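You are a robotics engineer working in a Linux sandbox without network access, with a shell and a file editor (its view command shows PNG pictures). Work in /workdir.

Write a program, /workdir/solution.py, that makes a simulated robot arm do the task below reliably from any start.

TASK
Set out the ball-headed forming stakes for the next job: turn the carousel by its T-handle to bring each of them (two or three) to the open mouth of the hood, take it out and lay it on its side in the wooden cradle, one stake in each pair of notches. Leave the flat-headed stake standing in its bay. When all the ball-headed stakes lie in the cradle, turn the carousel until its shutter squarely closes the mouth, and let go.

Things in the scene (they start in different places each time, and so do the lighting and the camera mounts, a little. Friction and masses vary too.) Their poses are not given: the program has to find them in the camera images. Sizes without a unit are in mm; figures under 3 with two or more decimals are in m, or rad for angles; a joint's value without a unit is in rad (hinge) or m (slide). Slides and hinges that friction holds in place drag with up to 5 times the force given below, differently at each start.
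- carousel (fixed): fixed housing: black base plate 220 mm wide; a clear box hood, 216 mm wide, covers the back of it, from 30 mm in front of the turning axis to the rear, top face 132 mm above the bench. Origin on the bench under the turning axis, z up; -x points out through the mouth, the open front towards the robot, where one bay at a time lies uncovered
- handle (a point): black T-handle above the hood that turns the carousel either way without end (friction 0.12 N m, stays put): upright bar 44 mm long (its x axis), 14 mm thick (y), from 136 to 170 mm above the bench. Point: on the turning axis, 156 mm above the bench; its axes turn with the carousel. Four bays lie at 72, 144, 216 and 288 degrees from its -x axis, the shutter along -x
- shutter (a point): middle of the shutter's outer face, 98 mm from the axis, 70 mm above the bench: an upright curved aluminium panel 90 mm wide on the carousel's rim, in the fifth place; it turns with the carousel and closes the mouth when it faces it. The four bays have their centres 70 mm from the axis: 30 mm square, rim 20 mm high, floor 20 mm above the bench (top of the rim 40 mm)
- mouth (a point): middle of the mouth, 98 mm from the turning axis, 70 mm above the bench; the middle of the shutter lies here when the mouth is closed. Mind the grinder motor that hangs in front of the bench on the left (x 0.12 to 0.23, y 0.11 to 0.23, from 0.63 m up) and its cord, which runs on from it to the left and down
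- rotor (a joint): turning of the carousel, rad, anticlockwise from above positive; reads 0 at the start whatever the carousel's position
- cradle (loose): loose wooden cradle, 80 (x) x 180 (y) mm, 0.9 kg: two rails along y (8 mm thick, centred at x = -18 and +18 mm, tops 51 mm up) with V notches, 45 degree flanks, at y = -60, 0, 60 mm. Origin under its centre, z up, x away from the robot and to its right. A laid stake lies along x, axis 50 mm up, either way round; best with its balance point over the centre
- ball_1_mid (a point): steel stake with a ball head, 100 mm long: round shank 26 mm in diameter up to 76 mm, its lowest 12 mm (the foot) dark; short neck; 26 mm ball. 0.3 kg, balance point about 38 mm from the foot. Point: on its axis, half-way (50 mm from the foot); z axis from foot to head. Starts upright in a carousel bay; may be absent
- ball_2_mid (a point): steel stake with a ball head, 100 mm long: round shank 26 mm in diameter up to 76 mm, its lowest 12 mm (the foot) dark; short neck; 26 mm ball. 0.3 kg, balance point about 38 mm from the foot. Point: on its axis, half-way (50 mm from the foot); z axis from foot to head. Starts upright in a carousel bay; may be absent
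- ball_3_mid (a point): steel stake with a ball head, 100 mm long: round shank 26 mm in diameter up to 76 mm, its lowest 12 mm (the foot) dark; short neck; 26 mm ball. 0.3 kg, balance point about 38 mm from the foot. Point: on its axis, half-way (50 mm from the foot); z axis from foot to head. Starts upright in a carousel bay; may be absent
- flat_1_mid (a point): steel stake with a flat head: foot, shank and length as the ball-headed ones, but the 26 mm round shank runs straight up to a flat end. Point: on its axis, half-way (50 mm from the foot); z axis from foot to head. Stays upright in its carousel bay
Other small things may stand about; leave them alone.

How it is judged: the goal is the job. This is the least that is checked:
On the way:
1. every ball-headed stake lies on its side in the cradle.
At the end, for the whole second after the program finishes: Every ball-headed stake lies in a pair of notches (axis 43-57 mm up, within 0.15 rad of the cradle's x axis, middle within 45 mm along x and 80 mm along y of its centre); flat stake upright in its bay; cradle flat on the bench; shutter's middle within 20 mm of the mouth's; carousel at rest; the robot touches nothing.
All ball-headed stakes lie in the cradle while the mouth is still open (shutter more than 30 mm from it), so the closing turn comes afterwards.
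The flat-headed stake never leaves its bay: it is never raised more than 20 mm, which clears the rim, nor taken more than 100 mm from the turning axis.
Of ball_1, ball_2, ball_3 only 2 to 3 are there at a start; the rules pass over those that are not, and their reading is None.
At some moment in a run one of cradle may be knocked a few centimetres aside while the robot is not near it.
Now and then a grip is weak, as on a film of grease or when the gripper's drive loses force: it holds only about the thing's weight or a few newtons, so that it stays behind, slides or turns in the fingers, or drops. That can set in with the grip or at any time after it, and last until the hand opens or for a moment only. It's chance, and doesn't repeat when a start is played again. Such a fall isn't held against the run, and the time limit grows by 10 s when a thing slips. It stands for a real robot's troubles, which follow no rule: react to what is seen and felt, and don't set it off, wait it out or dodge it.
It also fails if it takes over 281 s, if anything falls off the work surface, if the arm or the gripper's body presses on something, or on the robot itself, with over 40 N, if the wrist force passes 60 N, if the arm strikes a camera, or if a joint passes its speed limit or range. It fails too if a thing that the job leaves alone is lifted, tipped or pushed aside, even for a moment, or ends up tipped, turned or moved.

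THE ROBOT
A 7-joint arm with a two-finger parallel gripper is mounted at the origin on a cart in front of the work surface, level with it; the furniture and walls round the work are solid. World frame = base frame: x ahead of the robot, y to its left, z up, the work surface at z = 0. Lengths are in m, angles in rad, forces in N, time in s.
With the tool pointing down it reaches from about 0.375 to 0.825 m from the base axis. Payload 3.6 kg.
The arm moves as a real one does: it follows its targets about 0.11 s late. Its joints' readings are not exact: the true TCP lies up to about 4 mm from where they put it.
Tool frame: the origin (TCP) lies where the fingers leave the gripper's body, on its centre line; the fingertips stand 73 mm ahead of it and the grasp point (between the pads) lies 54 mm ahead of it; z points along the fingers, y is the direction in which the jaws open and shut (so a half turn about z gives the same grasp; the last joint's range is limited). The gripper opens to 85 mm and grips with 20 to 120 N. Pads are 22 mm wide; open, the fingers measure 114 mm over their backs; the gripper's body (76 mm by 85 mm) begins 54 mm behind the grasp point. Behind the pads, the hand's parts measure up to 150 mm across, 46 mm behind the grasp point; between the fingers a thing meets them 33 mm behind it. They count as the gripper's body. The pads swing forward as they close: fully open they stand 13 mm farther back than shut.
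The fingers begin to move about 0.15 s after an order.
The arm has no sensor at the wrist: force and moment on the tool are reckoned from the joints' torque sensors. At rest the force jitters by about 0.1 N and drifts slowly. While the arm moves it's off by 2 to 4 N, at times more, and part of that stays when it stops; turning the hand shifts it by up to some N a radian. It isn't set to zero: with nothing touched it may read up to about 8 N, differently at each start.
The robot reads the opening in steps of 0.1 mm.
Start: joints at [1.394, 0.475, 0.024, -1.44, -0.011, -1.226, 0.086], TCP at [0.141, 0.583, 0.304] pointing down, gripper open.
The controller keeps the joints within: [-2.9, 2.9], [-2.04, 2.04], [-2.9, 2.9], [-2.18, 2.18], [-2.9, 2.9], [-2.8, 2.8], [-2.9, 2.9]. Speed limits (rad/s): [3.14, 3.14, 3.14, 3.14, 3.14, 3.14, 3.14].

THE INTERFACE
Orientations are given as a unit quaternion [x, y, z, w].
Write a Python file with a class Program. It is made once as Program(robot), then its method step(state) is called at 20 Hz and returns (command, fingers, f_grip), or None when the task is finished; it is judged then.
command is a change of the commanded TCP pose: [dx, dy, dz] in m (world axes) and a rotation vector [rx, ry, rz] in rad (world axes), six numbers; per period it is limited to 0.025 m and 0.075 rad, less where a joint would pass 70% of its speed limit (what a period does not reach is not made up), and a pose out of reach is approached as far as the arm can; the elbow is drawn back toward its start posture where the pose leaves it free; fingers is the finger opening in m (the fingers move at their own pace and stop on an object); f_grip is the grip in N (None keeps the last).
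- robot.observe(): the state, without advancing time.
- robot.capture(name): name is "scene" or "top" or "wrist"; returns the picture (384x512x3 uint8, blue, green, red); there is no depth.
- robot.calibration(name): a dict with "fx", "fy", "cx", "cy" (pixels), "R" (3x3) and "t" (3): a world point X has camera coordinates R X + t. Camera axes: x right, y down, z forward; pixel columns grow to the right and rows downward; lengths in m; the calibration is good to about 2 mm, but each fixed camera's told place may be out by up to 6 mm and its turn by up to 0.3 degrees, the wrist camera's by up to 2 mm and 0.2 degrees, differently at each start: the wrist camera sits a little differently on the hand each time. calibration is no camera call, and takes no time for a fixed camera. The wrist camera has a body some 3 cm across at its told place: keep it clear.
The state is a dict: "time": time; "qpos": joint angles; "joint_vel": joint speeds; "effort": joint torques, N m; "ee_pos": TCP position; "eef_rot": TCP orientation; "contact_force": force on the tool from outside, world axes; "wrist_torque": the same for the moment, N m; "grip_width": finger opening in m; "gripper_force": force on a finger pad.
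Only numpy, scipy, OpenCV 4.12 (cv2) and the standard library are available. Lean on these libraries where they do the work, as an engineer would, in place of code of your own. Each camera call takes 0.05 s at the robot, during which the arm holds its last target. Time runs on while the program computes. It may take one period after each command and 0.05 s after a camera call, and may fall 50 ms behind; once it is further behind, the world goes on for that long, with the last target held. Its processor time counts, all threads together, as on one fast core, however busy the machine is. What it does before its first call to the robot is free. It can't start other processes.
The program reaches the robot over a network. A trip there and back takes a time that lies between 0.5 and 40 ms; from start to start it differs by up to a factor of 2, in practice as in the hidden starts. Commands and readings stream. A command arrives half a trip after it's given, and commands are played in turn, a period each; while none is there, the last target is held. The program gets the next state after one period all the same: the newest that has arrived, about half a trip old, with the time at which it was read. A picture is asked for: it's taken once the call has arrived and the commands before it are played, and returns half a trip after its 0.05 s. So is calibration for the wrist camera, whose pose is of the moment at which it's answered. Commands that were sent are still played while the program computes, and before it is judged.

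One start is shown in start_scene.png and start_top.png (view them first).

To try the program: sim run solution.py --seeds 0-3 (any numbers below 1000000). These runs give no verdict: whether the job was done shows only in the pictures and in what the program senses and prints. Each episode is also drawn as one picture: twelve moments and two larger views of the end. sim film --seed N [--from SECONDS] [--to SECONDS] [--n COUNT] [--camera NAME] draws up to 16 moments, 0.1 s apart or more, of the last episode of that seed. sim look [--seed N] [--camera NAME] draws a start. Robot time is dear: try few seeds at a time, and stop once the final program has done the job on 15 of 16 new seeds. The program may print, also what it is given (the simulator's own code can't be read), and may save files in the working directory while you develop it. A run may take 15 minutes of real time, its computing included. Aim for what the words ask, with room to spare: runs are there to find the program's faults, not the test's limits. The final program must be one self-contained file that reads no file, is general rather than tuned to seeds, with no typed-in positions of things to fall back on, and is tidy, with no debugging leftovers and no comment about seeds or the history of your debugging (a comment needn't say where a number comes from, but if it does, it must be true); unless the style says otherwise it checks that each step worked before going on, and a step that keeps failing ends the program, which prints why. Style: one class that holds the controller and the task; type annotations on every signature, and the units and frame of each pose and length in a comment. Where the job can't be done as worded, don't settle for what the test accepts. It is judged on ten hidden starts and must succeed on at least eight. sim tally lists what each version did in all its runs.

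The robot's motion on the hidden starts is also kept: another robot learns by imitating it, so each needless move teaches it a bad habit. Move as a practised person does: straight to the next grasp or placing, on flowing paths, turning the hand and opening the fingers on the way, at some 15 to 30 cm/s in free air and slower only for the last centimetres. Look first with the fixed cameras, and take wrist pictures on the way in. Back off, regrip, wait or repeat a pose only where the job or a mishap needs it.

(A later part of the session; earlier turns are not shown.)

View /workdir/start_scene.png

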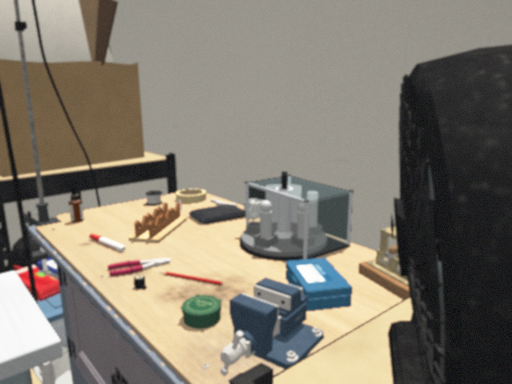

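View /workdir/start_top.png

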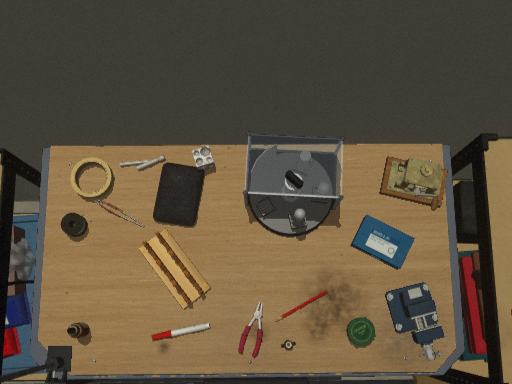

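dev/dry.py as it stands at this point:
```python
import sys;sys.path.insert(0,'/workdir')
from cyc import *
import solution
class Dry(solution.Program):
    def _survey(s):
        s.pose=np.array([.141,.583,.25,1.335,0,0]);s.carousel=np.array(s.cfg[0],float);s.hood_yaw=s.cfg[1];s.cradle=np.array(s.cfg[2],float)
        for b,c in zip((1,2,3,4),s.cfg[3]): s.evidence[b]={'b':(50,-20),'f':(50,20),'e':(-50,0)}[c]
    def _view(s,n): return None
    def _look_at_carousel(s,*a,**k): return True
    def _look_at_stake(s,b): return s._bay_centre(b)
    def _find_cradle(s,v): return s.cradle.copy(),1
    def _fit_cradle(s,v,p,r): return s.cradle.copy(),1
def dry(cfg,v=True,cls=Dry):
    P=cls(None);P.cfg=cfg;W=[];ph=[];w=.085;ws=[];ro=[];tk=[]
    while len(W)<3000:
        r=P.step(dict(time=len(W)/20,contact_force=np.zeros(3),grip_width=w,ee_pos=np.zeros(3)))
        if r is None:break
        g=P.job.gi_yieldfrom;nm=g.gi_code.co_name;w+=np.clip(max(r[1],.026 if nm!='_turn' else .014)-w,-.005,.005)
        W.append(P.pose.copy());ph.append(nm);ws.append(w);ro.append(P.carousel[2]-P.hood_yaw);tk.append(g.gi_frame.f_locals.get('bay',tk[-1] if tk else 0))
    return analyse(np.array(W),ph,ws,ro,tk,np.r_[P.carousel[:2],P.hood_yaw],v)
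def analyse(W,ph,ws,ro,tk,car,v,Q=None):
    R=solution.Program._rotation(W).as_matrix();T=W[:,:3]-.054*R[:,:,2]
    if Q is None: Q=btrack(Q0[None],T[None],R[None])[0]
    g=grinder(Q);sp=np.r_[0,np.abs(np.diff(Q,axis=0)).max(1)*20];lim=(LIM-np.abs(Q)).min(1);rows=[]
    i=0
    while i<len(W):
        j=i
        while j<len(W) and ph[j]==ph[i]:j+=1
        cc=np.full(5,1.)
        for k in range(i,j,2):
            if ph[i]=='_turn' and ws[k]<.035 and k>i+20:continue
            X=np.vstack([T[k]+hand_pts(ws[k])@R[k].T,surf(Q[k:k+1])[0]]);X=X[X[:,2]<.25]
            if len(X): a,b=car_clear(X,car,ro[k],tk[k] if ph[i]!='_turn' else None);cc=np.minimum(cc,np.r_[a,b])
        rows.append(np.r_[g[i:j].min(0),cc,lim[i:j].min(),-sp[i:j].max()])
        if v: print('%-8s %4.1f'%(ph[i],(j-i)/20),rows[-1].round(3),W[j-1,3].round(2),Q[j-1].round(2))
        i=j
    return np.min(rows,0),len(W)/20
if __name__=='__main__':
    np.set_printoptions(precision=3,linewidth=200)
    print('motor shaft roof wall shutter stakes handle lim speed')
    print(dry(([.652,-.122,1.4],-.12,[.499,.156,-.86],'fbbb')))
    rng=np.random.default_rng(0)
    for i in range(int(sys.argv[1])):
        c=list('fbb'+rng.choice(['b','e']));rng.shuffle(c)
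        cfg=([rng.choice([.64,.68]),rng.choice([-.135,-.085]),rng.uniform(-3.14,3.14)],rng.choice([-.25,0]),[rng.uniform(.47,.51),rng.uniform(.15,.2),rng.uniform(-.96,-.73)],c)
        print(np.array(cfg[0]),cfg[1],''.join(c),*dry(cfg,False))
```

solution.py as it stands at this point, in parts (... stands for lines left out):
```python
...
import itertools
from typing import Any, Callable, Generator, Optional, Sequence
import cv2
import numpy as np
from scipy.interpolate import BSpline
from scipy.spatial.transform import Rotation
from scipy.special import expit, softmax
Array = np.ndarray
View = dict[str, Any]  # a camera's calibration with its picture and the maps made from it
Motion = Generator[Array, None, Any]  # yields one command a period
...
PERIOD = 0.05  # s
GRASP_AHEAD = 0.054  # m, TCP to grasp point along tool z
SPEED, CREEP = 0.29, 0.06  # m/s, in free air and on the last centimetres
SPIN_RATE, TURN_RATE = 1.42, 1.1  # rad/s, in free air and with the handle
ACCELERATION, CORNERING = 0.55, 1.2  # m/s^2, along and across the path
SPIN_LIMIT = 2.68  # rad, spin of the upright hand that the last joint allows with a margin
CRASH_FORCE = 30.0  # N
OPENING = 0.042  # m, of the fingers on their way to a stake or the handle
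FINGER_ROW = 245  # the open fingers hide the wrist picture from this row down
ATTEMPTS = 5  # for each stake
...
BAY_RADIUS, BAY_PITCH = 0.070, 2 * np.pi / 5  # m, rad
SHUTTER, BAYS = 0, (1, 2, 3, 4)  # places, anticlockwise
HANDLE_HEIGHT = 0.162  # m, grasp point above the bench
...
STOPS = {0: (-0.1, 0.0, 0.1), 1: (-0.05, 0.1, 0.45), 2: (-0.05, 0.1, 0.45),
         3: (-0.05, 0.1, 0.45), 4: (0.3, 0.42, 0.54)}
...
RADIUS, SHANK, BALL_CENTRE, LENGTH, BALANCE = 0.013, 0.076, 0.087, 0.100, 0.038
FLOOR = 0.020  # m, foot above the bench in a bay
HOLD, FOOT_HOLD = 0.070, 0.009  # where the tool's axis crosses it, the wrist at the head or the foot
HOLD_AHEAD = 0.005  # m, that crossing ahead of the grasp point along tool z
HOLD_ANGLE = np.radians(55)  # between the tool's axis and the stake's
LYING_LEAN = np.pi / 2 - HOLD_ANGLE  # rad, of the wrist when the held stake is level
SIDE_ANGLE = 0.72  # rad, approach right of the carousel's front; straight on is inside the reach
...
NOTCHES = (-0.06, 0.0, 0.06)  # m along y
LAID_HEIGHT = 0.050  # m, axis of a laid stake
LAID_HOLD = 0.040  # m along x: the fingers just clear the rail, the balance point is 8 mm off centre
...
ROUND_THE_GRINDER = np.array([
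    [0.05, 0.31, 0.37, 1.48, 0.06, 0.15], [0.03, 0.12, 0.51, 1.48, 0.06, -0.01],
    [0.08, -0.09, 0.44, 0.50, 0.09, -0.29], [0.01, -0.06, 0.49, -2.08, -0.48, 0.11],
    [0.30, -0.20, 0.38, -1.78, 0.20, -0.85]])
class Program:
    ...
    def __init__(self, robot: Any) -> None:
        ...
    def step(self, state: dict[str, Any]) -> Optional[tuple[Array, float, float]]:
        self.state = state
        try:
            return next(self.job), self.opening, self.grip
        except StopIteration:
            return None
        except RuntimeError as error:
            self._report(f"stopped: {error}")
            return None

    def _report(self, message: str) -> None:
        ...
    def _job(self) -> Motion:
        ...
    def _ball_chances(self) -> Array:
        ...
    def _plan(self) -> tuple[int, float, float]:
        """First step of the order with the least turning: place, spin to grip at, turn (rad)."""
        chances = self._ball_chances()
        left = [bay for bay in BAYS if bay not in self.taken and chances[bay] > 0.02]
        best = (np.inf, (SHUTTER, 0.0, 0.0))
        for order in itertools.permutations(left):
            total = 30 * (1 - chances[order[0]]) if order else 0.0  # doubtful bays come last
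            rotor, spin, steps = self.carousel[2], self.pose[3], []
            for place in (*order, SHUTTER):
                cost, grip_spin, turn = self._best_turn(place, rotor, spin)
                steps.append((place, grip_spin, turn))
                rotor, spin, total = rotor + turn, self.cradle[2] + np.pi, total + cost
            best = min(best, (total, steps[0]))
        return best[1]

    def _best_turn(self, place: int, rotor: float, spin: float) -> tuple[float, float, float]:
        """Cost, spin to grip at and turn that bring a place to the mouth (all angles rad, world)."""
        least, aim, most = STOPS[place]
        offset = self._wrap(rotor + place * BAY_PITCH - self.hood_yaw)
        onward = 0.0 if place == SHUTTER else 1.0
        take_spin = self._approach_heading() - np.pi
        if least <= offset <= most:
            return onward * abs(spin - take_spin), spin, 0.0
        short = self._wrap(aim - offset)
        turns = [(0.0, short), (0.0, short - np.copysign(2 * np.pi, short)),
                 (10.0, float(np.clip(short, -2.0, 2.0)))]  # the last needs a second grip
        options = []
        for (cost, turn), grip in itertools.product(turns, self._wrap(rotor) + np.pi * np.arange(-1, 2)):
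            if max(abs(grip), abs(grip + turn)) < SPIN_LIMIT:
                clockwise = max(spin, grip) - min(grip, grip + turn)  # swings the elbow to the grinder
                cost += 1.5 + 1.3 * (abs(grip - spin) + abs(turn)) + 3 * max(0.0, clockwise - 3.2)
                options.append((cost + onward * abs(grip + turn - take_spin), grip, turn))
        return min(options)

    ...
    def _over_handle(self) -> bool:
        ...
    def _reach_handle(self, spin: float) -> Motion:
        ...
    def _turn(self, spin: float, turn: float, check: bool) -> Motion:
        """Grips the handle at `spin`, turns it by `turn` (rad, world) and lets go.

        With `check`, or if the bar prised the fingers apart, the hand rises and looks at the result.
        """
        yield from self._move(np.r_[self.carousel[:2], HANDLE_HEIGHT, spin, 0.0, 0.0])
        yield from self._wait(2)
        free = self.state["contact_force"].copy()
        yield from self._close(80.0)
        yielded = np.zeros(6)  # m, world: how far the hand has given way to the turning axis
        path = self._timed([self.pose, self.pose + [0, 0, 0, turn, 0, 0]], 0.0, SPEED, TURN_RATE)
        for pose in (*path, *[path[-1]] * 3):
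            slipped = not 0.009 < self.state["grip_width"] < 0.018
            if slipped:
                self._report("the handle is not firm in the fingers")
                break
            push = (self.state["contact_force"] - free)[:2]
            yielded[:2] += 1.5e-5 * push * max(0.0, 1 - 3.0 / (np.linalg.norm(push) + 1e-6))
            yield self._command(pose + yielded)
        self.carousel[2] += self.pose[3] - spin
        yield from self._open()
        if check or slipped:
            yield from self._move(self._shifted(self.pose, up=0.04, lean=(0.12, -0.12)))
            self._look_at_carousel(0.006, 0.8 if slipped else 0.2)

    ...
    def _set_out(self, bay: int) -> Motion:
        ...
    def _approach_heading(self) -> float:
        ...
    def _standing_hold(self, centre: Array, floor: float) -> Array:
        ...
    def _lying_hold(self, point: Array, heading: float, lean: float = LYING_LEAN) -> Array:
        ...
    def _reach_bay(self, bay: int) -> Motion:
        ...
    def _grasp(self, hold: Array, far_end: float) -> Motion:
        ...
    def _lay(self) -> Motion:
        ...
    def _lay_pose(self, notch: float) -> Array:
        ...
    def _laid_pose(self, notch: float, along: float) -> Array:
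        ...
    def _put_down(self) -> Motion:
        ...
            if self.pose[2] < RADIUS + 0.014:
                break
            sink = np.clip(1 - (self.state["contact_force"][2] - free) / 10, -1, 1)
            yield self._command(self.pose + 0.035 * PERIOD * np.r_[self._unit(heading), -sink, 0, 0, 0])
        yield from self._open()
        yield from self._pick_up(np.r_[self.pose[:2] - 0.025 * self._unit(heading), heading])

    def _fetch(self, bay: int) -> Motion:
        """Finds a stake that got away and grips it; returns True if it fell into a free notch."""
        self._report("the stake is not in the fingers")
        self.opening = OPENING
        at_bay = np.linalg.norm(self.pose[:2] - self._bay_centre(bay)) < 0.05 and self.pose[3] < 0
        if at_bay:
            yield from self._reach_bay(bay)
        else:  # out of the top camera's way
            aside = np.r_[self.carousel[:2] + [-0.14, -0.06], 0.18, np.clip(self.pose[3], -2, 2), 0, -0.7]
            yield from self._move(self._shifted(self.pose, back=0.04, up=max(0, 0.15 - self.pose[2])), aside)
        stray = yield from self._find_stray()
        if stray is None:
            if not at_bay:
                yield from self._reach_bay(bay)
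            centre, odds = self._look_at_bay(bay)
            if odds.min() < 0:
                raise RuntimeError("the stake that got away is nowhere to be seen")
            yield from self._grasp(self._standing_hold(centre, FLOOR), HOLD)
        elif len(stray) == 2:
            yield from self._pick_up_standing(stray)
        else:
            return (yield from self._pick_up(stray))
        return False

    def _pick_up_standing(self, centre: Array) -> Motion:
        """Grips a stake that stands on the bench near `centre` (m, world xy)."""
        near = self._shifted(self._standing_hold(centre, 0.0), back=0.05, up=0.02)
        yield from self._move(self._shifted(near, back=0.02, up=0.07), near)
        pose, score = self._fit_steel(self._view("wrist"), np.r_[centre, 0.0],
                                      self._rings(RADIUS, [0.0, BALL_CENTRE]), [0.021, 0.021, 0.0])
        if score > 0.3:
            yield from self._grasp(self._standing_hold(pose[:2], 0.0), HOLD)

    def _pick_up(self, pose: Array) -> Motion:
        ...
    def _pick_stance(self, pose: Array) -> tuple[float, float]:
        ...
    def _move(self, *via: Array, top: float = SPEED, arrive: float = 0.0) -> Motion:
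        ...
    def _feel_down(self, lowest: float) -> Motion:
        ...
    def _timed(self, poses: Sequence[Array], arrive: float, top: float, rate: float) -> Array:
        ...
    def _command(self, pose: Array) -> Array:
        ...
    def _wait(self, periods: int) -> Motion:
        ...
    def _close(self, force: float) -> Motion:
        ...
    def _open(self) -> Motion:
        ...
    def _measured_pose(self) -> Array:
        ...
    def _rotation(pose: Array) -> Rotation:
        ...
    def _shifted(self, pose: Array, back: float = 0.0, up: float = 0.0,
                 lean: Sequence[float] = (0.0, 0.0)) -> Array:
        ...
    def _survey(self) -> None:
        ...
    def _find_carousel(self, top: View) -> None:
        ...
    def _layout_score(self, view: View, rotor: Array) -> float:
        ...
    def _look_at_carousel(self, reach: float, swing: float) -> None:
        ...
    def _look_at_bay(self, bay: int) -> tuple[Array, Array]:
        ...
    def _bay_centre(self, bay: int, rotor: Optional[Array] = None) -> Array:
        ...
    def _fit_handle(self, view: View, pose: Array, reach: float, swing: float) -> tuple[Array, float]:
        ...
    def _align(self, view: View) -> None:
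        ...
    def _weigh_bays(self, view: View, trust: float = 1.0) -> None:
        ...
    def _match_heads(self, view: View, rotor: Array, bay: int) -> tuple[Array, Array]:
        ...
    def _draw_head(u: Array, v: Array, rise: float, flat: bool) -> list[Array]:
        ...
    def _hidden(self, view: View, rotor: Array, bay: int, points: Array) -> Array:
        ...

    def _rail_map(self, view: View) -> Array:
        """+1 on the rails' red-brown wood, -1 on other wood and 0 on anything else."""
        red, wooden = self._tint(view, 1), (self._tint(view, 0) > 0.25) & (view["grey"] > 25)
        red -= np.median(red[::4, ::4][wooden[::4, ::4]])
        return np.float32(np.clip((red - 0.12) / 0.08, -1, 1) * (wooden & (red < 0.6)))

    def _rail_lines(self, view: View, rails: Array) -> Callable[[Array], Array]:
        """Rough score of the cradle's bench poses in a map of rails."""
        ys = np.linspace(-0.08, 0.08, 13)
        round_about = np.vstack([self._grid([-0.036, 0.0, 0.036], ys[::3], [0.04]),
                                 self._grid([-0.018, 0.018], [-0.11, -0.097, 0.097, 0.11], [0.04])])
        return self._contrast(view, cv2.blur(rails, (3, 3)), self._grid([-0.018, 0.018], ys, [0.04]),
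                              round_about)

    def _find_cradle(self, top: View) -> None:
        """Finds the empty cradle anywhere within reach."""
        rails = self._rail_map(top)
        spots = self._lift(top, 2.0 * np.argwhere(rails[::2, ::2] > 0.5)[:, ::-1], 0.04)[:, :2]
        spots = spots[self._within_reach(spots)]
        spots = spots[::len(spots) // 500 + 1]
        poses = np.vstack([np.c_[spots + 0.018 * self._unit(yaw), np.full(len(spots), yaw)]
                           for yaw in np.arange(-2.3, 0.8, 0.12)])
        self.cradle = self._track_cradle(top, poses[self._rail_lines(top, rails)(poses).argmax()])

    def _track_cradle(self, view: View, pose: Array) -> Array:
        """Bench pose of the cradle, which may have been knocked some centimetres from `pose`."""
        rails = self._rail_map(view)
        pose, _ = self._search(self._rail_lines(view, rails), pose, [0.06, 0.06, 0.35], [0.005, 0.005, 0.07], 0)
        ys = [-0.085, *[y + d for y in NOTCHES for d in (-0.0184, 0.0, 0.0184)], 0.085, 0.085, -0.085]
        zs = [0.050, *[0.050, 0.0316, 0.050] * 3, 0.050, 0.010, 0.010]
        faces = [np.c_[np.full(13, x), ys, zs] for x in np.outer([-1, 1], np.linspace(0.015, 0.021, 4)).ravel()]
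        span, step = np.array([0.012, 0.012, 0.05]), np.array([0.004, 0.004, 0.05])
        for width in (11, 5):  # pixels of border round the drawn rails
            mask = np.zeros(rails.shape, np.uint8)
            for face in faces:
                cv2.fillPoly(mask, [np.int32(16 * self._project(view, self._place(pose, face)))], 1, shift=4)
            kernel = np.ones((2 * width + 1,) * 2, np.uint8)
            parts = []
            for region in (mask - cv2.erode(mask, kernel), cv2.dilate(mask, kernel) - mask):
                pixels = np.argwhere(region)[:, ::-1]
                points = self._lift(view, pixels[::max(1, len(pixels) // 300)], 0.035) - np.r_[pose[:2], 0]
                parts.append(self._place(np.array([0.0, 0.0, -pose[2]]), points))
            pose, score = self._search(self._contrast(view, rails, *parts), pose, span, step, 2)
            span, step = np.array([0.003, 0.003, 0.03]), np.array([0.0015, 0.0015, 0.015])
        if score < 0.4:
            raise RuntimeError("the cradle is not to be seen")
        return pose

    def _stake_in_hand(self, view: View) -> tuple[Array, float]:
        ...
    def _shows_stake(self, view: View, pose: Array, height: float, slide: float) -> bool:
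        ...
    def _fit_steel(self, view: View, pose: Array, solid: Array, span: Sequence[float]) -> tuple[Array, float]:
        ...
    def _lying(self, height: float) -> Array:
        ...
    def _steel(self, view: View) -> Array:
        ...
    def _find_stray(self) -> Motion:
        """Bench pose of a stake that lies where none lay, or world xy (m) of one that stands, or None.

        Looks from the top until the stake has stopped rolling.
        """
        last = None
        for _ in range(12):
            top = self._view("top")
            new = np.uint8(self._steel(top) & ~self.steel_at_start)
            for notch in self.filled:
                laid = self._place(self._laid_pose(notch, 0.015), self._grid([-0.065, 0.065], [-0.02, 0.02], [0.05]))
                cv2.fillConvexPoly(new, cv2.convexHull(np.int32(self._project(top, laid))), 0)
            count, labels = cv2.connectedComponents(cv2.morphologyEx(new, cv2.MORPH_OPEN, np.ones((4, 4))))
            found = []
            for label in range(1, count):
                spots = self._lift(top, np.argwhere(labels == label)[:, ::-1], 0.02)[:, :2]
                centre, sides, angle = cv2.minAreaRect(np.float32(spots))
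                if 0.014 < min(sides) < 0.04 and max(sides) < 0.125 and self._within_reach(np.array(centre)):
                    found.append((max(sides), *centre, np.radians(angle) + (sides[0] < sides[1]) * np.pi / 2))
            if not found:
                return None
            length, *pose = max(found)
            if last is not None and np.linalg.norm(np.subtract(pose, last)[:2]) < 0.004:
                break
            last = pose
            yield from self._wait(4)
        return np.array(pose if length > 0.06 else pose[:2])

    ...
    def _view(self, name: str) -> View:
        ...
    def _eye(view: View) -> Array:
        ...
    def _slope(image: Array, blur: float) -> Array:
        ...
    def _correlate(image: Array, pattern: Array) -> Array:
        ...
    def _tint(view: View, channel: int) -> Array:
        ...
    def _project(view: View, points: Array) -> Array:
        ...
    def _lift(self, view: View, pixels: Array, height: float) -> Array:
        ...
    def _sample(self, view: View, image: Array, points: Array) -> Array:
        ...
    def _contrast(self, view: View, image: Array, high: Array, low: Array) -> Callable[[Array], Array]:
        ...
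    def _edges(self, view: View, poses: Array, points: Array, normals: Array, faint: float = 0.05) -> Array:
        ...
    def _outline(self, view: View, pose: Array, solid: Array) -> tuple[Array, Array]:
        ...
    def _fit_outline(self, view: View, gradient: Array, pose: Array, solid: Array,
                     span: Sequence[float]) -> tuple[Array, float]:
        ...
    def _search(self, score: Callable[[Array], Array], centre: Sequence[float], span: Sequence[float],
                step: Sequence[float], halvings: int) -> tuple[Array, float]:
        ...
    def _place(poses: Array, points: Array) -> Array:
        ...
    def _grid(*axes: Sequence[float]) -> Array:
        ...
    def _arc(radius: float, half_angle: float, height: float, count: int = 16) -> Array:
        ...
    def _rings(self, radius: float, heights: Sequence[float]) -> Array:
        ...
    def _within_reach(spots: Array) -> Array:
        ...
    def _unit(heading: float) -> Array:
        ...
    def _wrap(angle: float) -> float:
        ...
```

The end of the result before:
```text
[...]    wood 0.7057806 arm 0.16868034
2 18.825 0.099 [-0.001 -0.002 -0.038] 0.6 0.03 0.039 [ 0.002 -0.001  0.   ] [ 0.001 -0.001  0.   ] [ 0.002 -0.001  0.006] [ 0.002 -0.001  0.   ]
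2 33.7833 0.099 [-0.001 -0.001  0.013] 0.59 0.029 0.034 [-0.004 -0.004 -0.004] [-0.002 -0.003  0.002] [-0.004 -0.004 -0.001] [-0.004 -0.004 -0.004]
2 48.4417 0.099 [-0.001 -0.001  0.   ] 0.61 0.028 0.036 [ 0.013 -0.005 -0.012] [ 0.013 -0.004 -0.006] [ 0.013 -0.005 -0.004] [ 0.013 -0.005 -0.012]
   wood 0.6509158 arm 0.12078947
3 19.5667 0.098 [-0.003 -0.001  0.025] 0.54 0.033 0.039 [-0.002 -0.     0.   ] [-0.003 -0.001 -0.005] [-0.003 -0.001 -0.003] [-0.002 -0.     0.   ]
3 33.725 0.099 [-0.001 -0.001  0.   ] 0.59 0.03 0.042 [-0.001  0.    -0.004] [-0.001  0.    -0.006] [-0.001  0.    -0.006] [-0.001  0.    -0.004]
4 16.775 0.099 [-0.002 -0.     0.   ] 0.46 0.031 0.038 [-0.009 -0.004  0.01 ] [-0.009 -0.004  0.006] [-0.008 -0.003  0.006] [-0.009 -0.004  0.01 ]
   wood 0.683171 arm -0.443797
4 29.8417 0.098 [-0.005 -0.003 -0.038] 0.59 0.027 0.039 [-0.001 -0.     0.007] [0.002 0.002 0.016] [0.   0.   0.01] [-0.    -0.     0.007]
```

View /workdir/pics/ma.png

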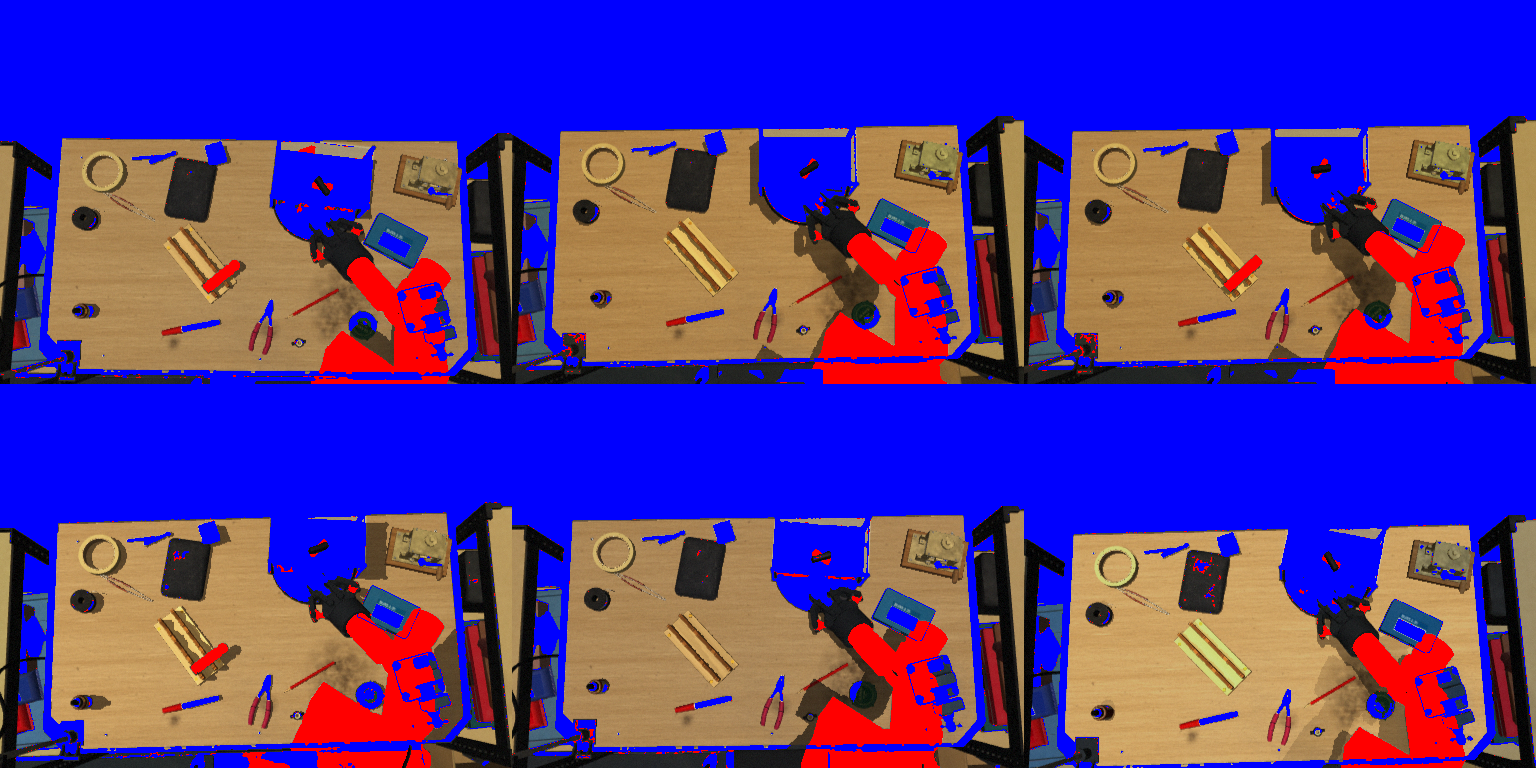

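```bash
cd /workdir && export OMP_NUM_THREADS=1; cat > dev/ed.py <<'E'
def rep(*pairs,f='/workdir/solution.py'):
    s=open(f).read()
    for a,b in zip(pairs[::2],pairs[1::2]):
        if isinstance(a,tuple):
            assert s.count(a[0])==1,(s.count(a[0]),a[0]);i=s.index(a[0]);j=s.index(a[1],i);s=s[:i]+b+s[j:]
        else:
            assert s.count(a)==1,(s.count(a),a);s=s.replace(a,b)
    open(f,'w').write(s)
E
cat > /tmp/e.py <<'E'
import sys;sys.path.insert(0,'/workdir/dev')
from ed import rep
rep('''        left = [bay for bay in BAYS if bay not in self.taken and chances[bay] > 0.02]
''','''        chances[list(self.taken)] = 0.0
        left = [bay for bay in BAYS if chances[bay] > 0.5] or [bay for bay in BAYS if chances[bay] > 0.02]
''',
('    def _fetch(','    def _pick_up_standing'),'''    def _fetch(self, bay: int) -> Motion:
        """Finds a stake that got away and grips it; returns True if it fell into a free notch."""
        self._report("the stake is not in the fingers")
        self.opening = OPENING
        at_bay = np.linalg.norm(self.pose[:2] - self._bay_centre(bay)) < 0.04 and self.pose[3] < 0
        if at_bay and (yield from self._regrip_in_bay(bay)):
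            return False
        aside = np.r_[self.carousel[:2] + [-0.12, -0.15], 0.2, np.clip(self.pose[3], -2, 2), 0.0, -0.6]
        yield from self._move(self._shifted(self.pose, back=0.05, up=max(0, 0.17 - self.pose[2])), aside)
        stray = yield from self._find_stray()
        if len(stray) == 3:
            return (yield from self._pick_up(stray))
        if len(stray) == 2:
            yield from self._pick_up_standing(stray)
        elif at_bay or not (yield from self._regrip_in_bay(bay)):
            raise RuntimeError("the stake that got away is nowhere to be seen")
        return False

    def _regrip_in_bay(self, bay: int) -> Motion:
        """Grips the stake again if it stayed in its bay; returns whether it did."""
        yield from self._reach_bay(bay)
        centre, odds = self._look_at_bay(bay)
        if odds.min() > 0:
            yield from self._grasp(self._standing_hold(centre, FLOOR), HOLD)
        return odds.min() > 0

''',
('    def _rail_lines(','    def _find_cradle('),'''    def _rail_lines(self, view: View, rails: Array) -> Callable[[Array], Array]:
        """Rough score of the cradle's bench poses in a map of rails."""
        ys = np.linspace(-0.08, 0.08, 13)
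        round_about = np.vstack([self._grid([-0.036, 0.0, 0.036], ys[::3], [0.04]),
                                 self._grid([-0.018, 0.018], [-0.11, -0.097, 0.097, 0.11], [0.04])])
        return self._cradle_score(view, cv2.blur(rails, (3, 3)), self._grid([-0.018, 0.018], ys, [0.04]),
                                  round_about)

    def _cradle_score(self, view: View, rails: Array, on: Array, off: Array) -> Callable[[Array], Array]:
        """Score of bench poses: rails at the points `on`, none at `off` (m, cradle frame), laid stakes."""
        terms, wood = [self._contrast(view, rails, on, off)], np.minimum(self._tint(view, 0), 0.6)
        for notch in self.filled:
            terms.append(self._contrast(view, wood / 2, *(
                self._grid([-0.02, 0.0, 0.02], notch + np.outer([-1, 1], ys).ravel(), [LAID_HEIGHT])
                for ys in ([0.016, 0.019, 0.022], [0.007, 0.010, 0.013]))))
        return lambda poses: sum(term(poses) for term in terms)

''','self._search(self._contrast(view, rails, *parts), pose','self._search(self._cradle_score(view, rails, *parts), pose',
'''        """Bench pose of a stake that lies where none lay, or world xy (m) of one that stands, or None.

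        Looks from the top until the stake has stopped rolling.
        """''','''        """Looks from the top for a stake where none was, until it has stopped rolling.

        Returns its bench pose if it lies, its world xy (m) if it stands, and an empty array if none shows.
        """''',
'''            count, labels = cv2.connectedComponents(cv2.morphologyEx(new, cv2.MORPH_OPEN, np.ones((4, 4))))
''','''            new = cv2.morphologyEx(new, cv2.MORPH_OPEN, np.ones((4, 4)))
            count, labels = cv2.connectedComponents(cv2.dilate(new, np.ones((15, 15))))  # keeps the arm whole
''','np.argwhere(labels == label)','np.argwhere(labels * new == label)',
'''and self._within_reach(np.array(centre)):
''','''and self._within_reach(np.array(centre)) \\
                        and np.linalg.norm(centre - self.carousel[:2]) > 0.1 and centre[1] > self.pose[1] + 0.03:
''','''                return None
            length''','''                return np.zeros(0)
            length''')
E
python3 /tmp/e.py; python3 dev/t1.py | tail -19; python3 - <<'E'
import sys;sys.path.insert(0,'/workdir/dev')
from ed import rep
rep(("        for b,c in zip((1,2,3,4),s.cfg[3])",'def analyse'),'''        for b,c in zip((1,2,3,4),s.cfg[3]): s.evidence[b]={'b':(50,20),'f':(50,-20),'e':(-50,0)}[c]
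    def _view(s,n): return None
    def _report(s,m): 
        if 'done' not in m: print(m)
    def _look_at_carousel(s,*a,**k): return True
    def _look_at_bay(s,b): return s._bay_centre(b),np.ones(2)*9
    def _track_cradle(s,v,p): return s.cradle.copy()
    def _stake_in_hand(s,v): return 0,0
    def _shows_stake(s,*a): return True
def dry(cfg,v=True,cls=Dry):
    P=cls(None);P.cfg=cfg;W=[];ph=[];w=.085;ws=[];ro=[];tk=[]
    while len(W)<3000:
        r=P.step(dict(time=len(W)/20,contact_force=np.zeros(3),grip_width=w,ee_pos=np.zeros(3)))
        if r is None:break
        g=P.job.gi_yieldfrom;nm=g.gi_code.co_name;w+=np.clip(max(r[1],.026 if nm!='_turn' else .014)-w,-.005,.005)
        if nm=='_set_out': nm=g.gi_yieldfrom.gi_code.co_name
        W.append(P.pose.copy());ph.append(nm);ws.append(w);ro.append(P.carousel[2]-P.hood_yaw);tk.append(g.gi_frame.f_locals.get('bay',tk[-1] if tk else 0))
    return analyse(np.array(W),ph,ws,ro,tk,np.r_[P.carousel[:2],P.hood_yaw],v)
''',"if ph[i]=='_turn' and ws[k]<.035 and k>i+20:continue","if ph[i]=='_turn':continue",f='/workdir/dev/dry.py')
E
python3 dev/dry.py 16
```

```text
11 0.18 [ 0.651 -0.096 -0.412] [ 0.472  0.153 -0.905] lines [1.762] 0.63 lay 10.9 -9.5 BEFB [0.996 0.018 0.012 0.994] 1
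   wood 0.6814477 arm 0.15136725
0 16.1083 0.099 [ 0.    -0.     0.013] 0.61 0.037 0.041 [-0.003 -0.004  0.008] [-0.002 -0.002  0.012] [-0.002 -0.002  0.012] [-0.003 -0.004  0.008]
0 31.3167 0.099 [-0.    -0.     0.013] 0.63 0.028 0.037 [ 0.    -0.    -0.011] [-0.    -0.001 -0.014] [-0.    -0.001 -0.014] [ 0.    -0.    -0.011]
0 44.5333 0.098 [-0.    -0.     0.013] 0.62 0.029 0.041 [0.008 0.007 0.005] [0.009 0.008 0.003] [0.009 0.008 0.01 ] [0.008 0.007 0.005]
   wood 0.80354244 arm 0.25033963
1 16.8833 0.099 [-0.002 -0.002 -0.013] 0.54 0.033 0.04 [-0.005 -0.004  0.014] [-0.004 -0.003  0.015] [-0.005 -0.004  0.021] [-0.005 -0.004  0.014]
1 31.5083 0.095 [-0.019 -0.011  0.1  ] 0.16 0.029 0.009 the cradle is not to be seen
1 45.3417 0.099 [-0.003 -0.002  0.   ] 0.58 0.029 0.036 [-0.006 -0.015  0.034] [-0.004 -0.014  0.035] [-0.017 -0.025  0.034] [-0.006 -0.015  0.034]
   wood 0.7057806 arm 0.16868034
2 18.825 0.099 [-0.001 -0.002 -0.038] 0.6 0.031 0.043 [ 0.002 -0.001  0.   ] [ 0.001 -0.001  0.   ] [ 0.002 -0.001  0.006] [ 0.002 -0.001  0.   ]
2 33.7833 0.099 [-0.001 -0.001  0.013] 0.59 0.029 0.038 [-0.004 -0.004 -0.004] [-0.002 -0.003  0.002] [-0.004 -0.004 -0.001] [-0.004 -0.004 -0.004]
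2 48.4417 0.099 [-0.001 -0.001  0.   ] 0.61 0.029 0.043 [ 0.013 -0.005 -0.012] [ 0.013 -0.004 -0.006] [ 0.013 -0.005 -0.004] [ 0.013 -0.005 -0.012]
   wood 0.6509158 arm 0.12078947
3 19.5667 0.098 [-0.003 -0.001  0.025] 0.54 0.03 0.043 [-0.002 -0.     0.   ] [-0.003 -0.001 -0.005] [-0.003 -0.001 -0.003] [-0.002 -0.     0.   ]
3 33.725 0.099 [-0.001 -0.001  0.   ] 0.59 0.034 0.042 [-0.001  0.    -0.004] [-0.001  0.    -0.006] [-0.001  0.    -0.006] [-0.001  0.    -0.004]
4 16.775 0.099 [-0.002 -0.     0.   ] 0.46 0.029 0.038 [-0.009 -0.004  0.01 ] [-0.009 -0.004  0.006] [-0.008 -0.003  0.006] [-0.009 -0.004  0.01 ]
   wood 0.683171 arm -0.443797
4 29.8417 0.098 [-0.005 -0.003 -0.038] 0.59 0.03 0.045 [-0.001 -0.     0.007] [0.002 0.002 0.016] [0.   0.   0.01] [-0.    -0.     0.007]
motor shaft roof wall shutter stakes handle lim speed
_move     6.3 [ 0.014  0.074  0.123  0.128  0.131  0.133  0.116  0.299 -1.408] -1.5 [-0.57  0.52  0.22 -1.34  0.4  -1.3   1.01]
_reach_handle  0.8 [ 0.065  0.055  0.044  0.103  0.096  0.064  0.015  0.85  -1.3  ] -1.74 [-0.22  0.71  0.11 -1.16  0.03 -1.41  1.61]
_turn     3.9 [ 0.035  0.042  1.     1.     1.     1.     1.     0.74  -1.032] 0.61 [-0.33  0.63  0.35 -1.43 -0.23 -1.12 -0.55]
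_reach_bay  2.8 [ 0.059  0.069  0.01   0.061  0.08   0.04   0.007  0.19  -1.169] -2.57 [-0.74  0.54  0.09 -1.99  1.41 -0.86  0.77]
_grasp    0.9 [ 0.138  0.106  0.021  0.039  0.123  0.028  0.039  0.191 -0.234] -2.57 [-0.71  0.65  0.13 -1.97  1.51 -0.79  0.66]
_lay      5.4 [ 0.081  0.066  0.013  0.041  0.123  0.033  0.027  0.208 -1.085] 2.28 [-0.3   0.73  0.43 -1.71  0.22 -1.13 -2.33]
_reach_handle  1.9 [ 0.043  0.045  0.044  0.06   0.095  0.064  0.014  0.469 -1.318] 0.61 [-0.15  0.74 -0.03 -1.13  0.12 -1.42 -0.8 ]
_turn     2.9 [ 0.044  0.018  1.     1.     1.     1.     1.     0.85  -1.043] -0.65 [-0.01  0.71 -0.19 -1.3   0.14 -1.14  0.44]
_reach_bay  2.0 [ 0.047  0.022  0.01   0.059  0.08   0.04   0.007  0.202 -1.325] -2.57 [-0.68  0.55  0.01 -1.98  1.43 -0.89  0.76]
_grasp    0.9 [ 0.128  0.1    0.021  0.039  0.107  0.028  0.045  0.203 -0.222] -2.57 [-0.67  0.65  0.07 -1.96  1.52 -0.82  0.66]
_lay      5.4 [ 0.086  0.059  0.013  0.041  0.112  0.033  0.032  0.216 -1.042] 2.28 [-0.23  0.79  0.46 -1.58  0.2  -1.17 -2.24]
_reach_handle  1.8 [ 0.065  0.058  0.043  0.051  0.096  0.062  0.016  0.346 -0.653] 2.49 [-0.32  0.69  0.29 -1.2  -0.08 -1.4  -2.55]
_turn     2.5 [ 0.035  0.034  1.     1.     1.     1.     1.     0.348 -1.018] 1.56 [-0.09  0.68 -0.04 -1.33  0.03 -1.13 -1.69]
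_reach_bay  3.4 [ 0.043  0.036  0.01   0.047  0.037  0.04   0.007  0.255 -1.093] -2.57 [-0.66  0.58 -0.06 -1.93  1.41 -0.95  0.79]
_grasp    0.9 [ 0.134  0.1    0.016  0.023  0.013  0.041  0.05   0.255 -0.197] -2.57 [-0.67  0.67  0.04 -1.92  1.48 -0.86  0.7 ]
_lay      5.4 [ 0.094  0.051  0.007  0.027  0.02   0.043  0.039  0.261 -1.005] 2.28 [-0.18  0.86  0.49 -1.43  0.17 -1.23 -2.15]
_reach_handle  1.8 [ 0.065  0.051  0.044  0.056  0.096  0.064  0.015  0.743 -0.67 ] 1.56 [-0.23  0.71  0.14 -1.17  0.02 -1.4  -1.68]
_turn     3.8 [ 0.036  0.019  1.     1.     1.     1.     1.     0.822 -1.03 ] -0.12 [-0.13  0.74 -0.06 -1.11  0.14 -1.43 -0.09]
(array([ 0.014,  0.018,  0.007,  0.023,  0.013,  0.028,  0.007,  0.19 , -1.408]), 52.8)
[ 0.64  -0.135 -3.036] -0.25 bfbe [ 0.014  0.014  0.01   0.036  0.034  0.025  0.007  0.138 -1.444] 41.65
[ 0.64  -0.085 -3.123] -0.25 fbbe [ 0.01   0.002  0.01   0.033  0.08   0.023  0.007  0.08  -1.556] 38.45
[ 0.68  -0.135 -0.486] -0.25 bfeb [ 0.014  0.015  0.007  0.02   0.011  0.025  0.007  0.195 -1.734] 38.65
[ 0.68  -0.135  3.122] 0.0 efbb [ 0.014  0.028  0.008  0.027  0.016  0.031  0.007  0.23  -1.413] 38.25
[ 0.64  -0.085  0.159] 0.0 bbfe [ 0.013  0.005  0.01   0.038  0.033  0.03   0.007  0.167 -1.897] 40.85
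[ 0.68  -0.085 -1.119] 0.0 bbfb [ 0.013  0.003  0.007  0.025  0.015  0.029  0.007  0.248 -1.458] 46.9
[ 0.64  -0.135  2.089] -0.25 bbfe [ 0.014  0.018  0.01   0.036  0.034  0.025  0.007  0.126 -1.41 ] 40.5
[ 0.64  -0.085  1.861] -0.25 bfeb [ 0.013 -0.001  0.007  0.019  0.01   0.023  0.007  0.088 -1.802] 37.65
[ 0.68  -0.085 -1.264] 0.0 ebfb [ 0.013  0.004  0.007  0.025  0.015  0.029  0.007  0.235 -1.894] 36.7
[ 0.68  -0.135  2.855] -0.25 bbef [ 0.014  0.024  0.01   0.035  0.034  0.025  0.007  0.207 -1.413] 40.6
[ 0.64  -0.085 -0.016] 0.0 bfbb [ 0.013  0.001  0.007  0.025  0.015  0.03   0.007  0.178 -1.409] 52.1
[ 0.68  -0.085 -2.418] -0.25 bbbf [ 0.013  0.005  0.009  0.022  0.034  0.023  0.007  0.163 -1.741] 48.75
[ 0.68  -0.085 -2.206] 0.0 bebf [ 0.013  0.006  0.01   0.041  0.033  0.029  0.007  0.24  -1.613] 38.5
[ 0.68  -0.135 -1.469] 0.0 bfeb [ 0.014  0.015  0.008  0.027  0.016  0.031  0.007  0.296 -1.413] 37.55
[ 0.68  -0.085  1.377] -0.25 bfbe [ 0.013  0.004  0.01   0.033  0.034  0.023  0.007  0.162 -1.707] 41.8
[ 0.64  -0.085 -2.721] 0.0 efbb [ 0.013  0.008  0.007  0.025  0.015  0.03   0.007  0.183 -1.409] 38.55
```

```bash
cd /workdir && export OMP_NUM_THREADS=1; cat > /tmp/d.py <<'E'
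import sys;sys.path.insert(0,'/workdir/dev')
from dry import *
np.set_printoptions(precision=3,linewidth=200)
for cfg in[([.64,-.085,1.861],-.25,[.48,.19,-.8],'bfeb'),([.64,-.085,-.016],0,[.48,.19,-.8],'bfbb'),([.64,-.085,-3.123],-.25,[.48,.19,-.8],'fbbe')]: dry(cfg);print()
E
python3 /tmp/d.py | grep -v -e _grasp -e _move
```

View /workdir/start_scene.png

```text
_reach_handle  0.8 [ 0.042  0.054  0.041  0.09   0.095  0.061  0.014  0.765 -0.98 ] -1.28 [-0.22  0.66  0.19 -1.25 -0.01 -1.36  1.22]
_turn     2.1 [ 0.015  0.03   1.     1.     1.     1.     1.     0.75  -0.987] -1.71 [-0.06  0.64 -0.   -1.4   0.   -1.1   1.65]
_reach_bay  1.6 [ 0.021  0.031  0.01   0.042  0.033  0.04   0.007  0.093 -1.802] -2.61 [-0.78  0.5   0.17 -2.09  1.49 -0.78  0.71]
_lay      5.5 [ 0.06   0.056  0.007  0.021  0.016  0.044  0.038  0.124 -1.069] 2.34 [-0.22  0.72  0.42 -1.74  0.24 -1.11 -2.33]
_reach_handle  1.7 [ 0.028  0.045  0.044  0.071  0.096  0.064  0.015  0.445 -0.868] 1.43 [-0.15  0.68  0.08 -1.23  0.06 -1.37 -1.53]
_turn     4.3 [ 0.02  -0.001  1.     1.     1.     1.     1.     0.771 -1.03 ] -1.41 [ 0.11  0.72 -0.31 -1.33  0.22 -1.13  1.19]
_reach_bay  1.8 [ 0.03   0.002  0.01   0.052  0.064  0.04   0.007  0.088 -1.652] -2.61 [-0.6   0.51 -0.02 -2.09  1.57 -0.85  0.68]
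_lay      5.5 [ 0.055  0.046  0.012  0.035  0.039  0.029  0.041  0.113 -1.03 ] 2.34 [-0.15  0.78  0.43 -1.6   0.23 -1.16 -2.26]
_reach_handle  3.2 [ 0.031  0.015  0.044  0.051  0.059  0.067  0.016  0.581 -1.293] -1.41 [ 0.03  0.76 -0.27 -1.15  0.29 -1.41  1.15]
_turn     3.3 [ 0.016  0.003  1.     1.     1.     1.     1.     0.754 -1.03 ] -0.25 [-0.2   0.66  0.15 -1.24  0.02 -1.38  0.18]

_reach_handle  1.4 [ 0.063  0.069  0.041  0.087  0.092  0.063  0.014  0.759 -0.954] -0.02 [-0.33  0.65  0.38 -1.3  -0.11 -1.36  0.04]
_turn     2.8 [ 0.013  0.025  1.     1.     1.     1.     1.     0.712 -0.971] -1.16 [-0.03  0.65 -0.05 -1.39  0.03 -1.1   1.07]
_reach_bay  1.8 [ 0.024  0.027  0.01   0.062  0.06   0.04   0.007  0.178 -1.364] -2.49 [-0.73  0.54  0.1  -2.    1.36 -0.88  0.76]
_lay      5.4 [ 0.06   0.056  0.013  0.043  0.039  0.034  0.043  0.191 -1.064] 2.34 [-0.23  0.72  0.42 -1.74  0.24 -1.11 -2.33]
_reach_handle  1.7 [ 0.034  0.053  0.045  0.054  0.058  0.067  0.017  0.445 -0.634] 1.98 [-0.21  0.66  0.18 -1.25  0.   -1.36 -2.05]
_turn     4.0 [ 0.015  0.001  1.     1.     1.     1.     1.     0.753 -1.02 ] -0.53 [ 0.09  0.7  -0.27 -1.34  0.19 -1.12  0.33]
_reach_bay  2.1 [ 0.03   0.006  0.01   0.064  0.08   0.04   0.007  0.199 -1.174] -2.49 [-0.62  0.56 -0.04 -1.98  1.4  -0.95  0.74]
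_lay      5.4 [ 0.062  0.047  0.013  0.043  0.113  0.034  0.032  0.205 -1.022] 2.34 [-0.16  0.78  0.44 -1.6   0.22 -1.16 -2.25]
_reach_handle  1.8 [ 0.042  0.046  0.042  0.05   0.095  0.062  0.015  0.27  -0.63 ] 2.61 [-0.27  0.65  0.29 -1.27 -0.06 -1.36 -2.63]
_turn     2.5 [ 0.013  0.024  1.     1.     1.     1.     1.     0.272 -0.979] 1.68 [-0.03  0.65 -0.05 -1.39  0.03 -1.1  -1.76]
_reach_bay  3.5 [ 0.024  0.026  0.01   0.047  0.038  0.04   0.007  0.251 -1.066] -2.49 [-0.62  0.58 -0.08 -1.93  1.37 -0.99  0.77]
_lay      5.4 [ 0.071  0.04   0.007  0.029  0.021  0.043  0.04   0.251 -0.988] 2.34 [-0.11  0.85  0.48 -1.46  0.19 -1.21 -2.16]
_reach_handle  1.8 [ 0.04   0.039  0.044  0.058  0.097  0.064  0.016  0.726 -0.645] 1.68 [-0.18  0.67  0.13 -1.24  0.03 -1.37 -1.76]
_turn     3.8 [ 0.018  0.008  1.     1.     1.     1.     1.     0.762 -0.993] 0.0 [-0.07  0.7  -0.07 -1.18  0.15 -1.39 -0.17]

_reach_handle  1.4 [ 0.064  0.069  0.041  0.086  0.094  0.061  0.013  0.759 -0.978] 0.02 [-0.33  0.65  0.39 -1.3  -0.11 -1.36  0.01]
_turn     2.1 [ 0.021  0.051  1.     1.     1.     1.     1.     0.711 -0.971] 0.48 [-0.21  0.6   0.24 -1.46 -0.15 -1.09 -0.42]
_reach_bay  2.8 [ 0.023  0.053  0.01   0.052  0.08   0.04   0.007  0.08  -1.413] -2.61 [-0.64  0.5   0.04 -2.1   1.57 -0.82  0.68]
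_lay      5.5 [ 0.056  0.053  0.012  0.035  0.124  0.029  0.026  0.108 -1.071] 2.34 [-0.21  0.72  0.4  -1.73  0.25 -1.12 -2.35]
_reach_handle  2.0 [ 0.017  0.031  0.044  0.069  0.095  0.064  0.014  0.45  -1.303] 0.48 [-0.07  0.71 -0.08 -1.19  0.16 -1.38 -0.65]
_turn     2.9 [ 0.023  0.005  1.     1.     1.     1.     1.     0.798 -1.012] -0.78 [ 0.07  0.69 -0.22 -1.35  0.15 -1.12  0.6 ]
_reach_bay  2.0 [ 0.027  0.01   0.01   0.052  0.08   0.04   0.007  0.089 -1.555] -2.61 [-0.59  0.51 -0.02 -2.09  1.57 -0.85  0.68]
_lay      5.5 [ 0.054  0.045  0.012  0.035  0.108  0.029  0.03   0.113 -1.03 ] 2.34 [-0.15  0.78  0.43 -1.6   0.23 -1.16 -2.26]
_reach_handle  1.8 [ 0.039  0.045  0.044  0.061  0.096  0.063  0.016  0.498 -0.634] 2.36 [-0.24  0.66  0.24 -1.26 -0.03 -1.36 -2.4 ]
_turn     4.7 [ 0.013  0.001  1.     1.     1.     1.     1.     0.501 -1.016] -0.25 [-0.04  0.72 -0.13 -1.17  0.19 -1.4   0.06]
```

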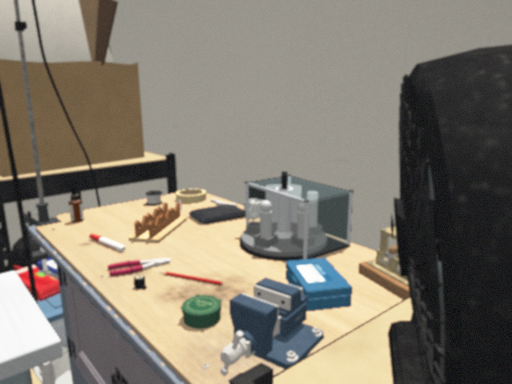

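```bash
cd /workdir && export OMP_NUM_THREADS=1; cat > /tmp/d.py <<'E'
import sys;sys.path.insert(0,'/workdir/dev')
from dry import *
from multiprocessing import Pool
np.set_printoptions(precision=3,linewidth=200,suppress=True)
src=open('/workdir/solution.py').read();dsrc=open('/workdir/dev/dry.py').read()
def job(a):
    reps,i=a;s=src
    for x,y in reps: assert x in s;s=s.replace(x,y)
    exec(s,solution.__dict__);g=dict(globals());g['__name__']='x';exec(dsrc,g)
    rng=np.random.default_rng(i);c=list('fbb'+rng.choice(['b','e']));rng.shuffle(c)
    r,t=g['dry'](([.645,-.087,rng.uniform(-3.14,3.14)],rng.uniform(-.25,0),[.48,.19,-.8],c),False);return r[0],r[1],t
V={'base':[],'cost':[('3 * max(0.0, clockwise - 3.2)','3 * max(0.0, clockwise - 3.2) + 6 * max(0.0, -turn - 1.7)')],
'cost2':[('3 * max(0.0, clockwise - 3.2)','5 * max(0.0, clockwise - 2.2)')],
'slow':[('0.0, SPEED, TURN_RATE)','0.0, SPEED, TURN_RATE if turn>0 else .75)')]}
with Pool() as p:
  for k,v in V.items():
    R=np.array(p.map(job,[(v,i) for i in range(24)]));print(k,np.sort(R[:,0])[:4],np.sort(R[:,1])[::3],R[:,2].mean())
E
nproc; python3 /tmp/d.py
```

```text
1
base [0.013 0.013 0.013 0.013] [0.001 0.002 0.002 0.003 0.005 0.006 0.007 0.01 ] 42.260416666666664
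cost [0.013 0.013 0.013 0.013] [0.001 0.002 0.003 0.005 0.006 0.006 0.009 0.01 ] 42.44375
cost2 [0.013 0.013 0.013 0.013] [0.001 0.002 0.002 0.003 0.005 0.006 0.009 0.01 ] 42.36666666666667
slow [0.013 0.013 0.013 0.013] [0.003 0.005 0.006 0.006 0.007 0.008 0.009 0.012] 43.82916666666667
```

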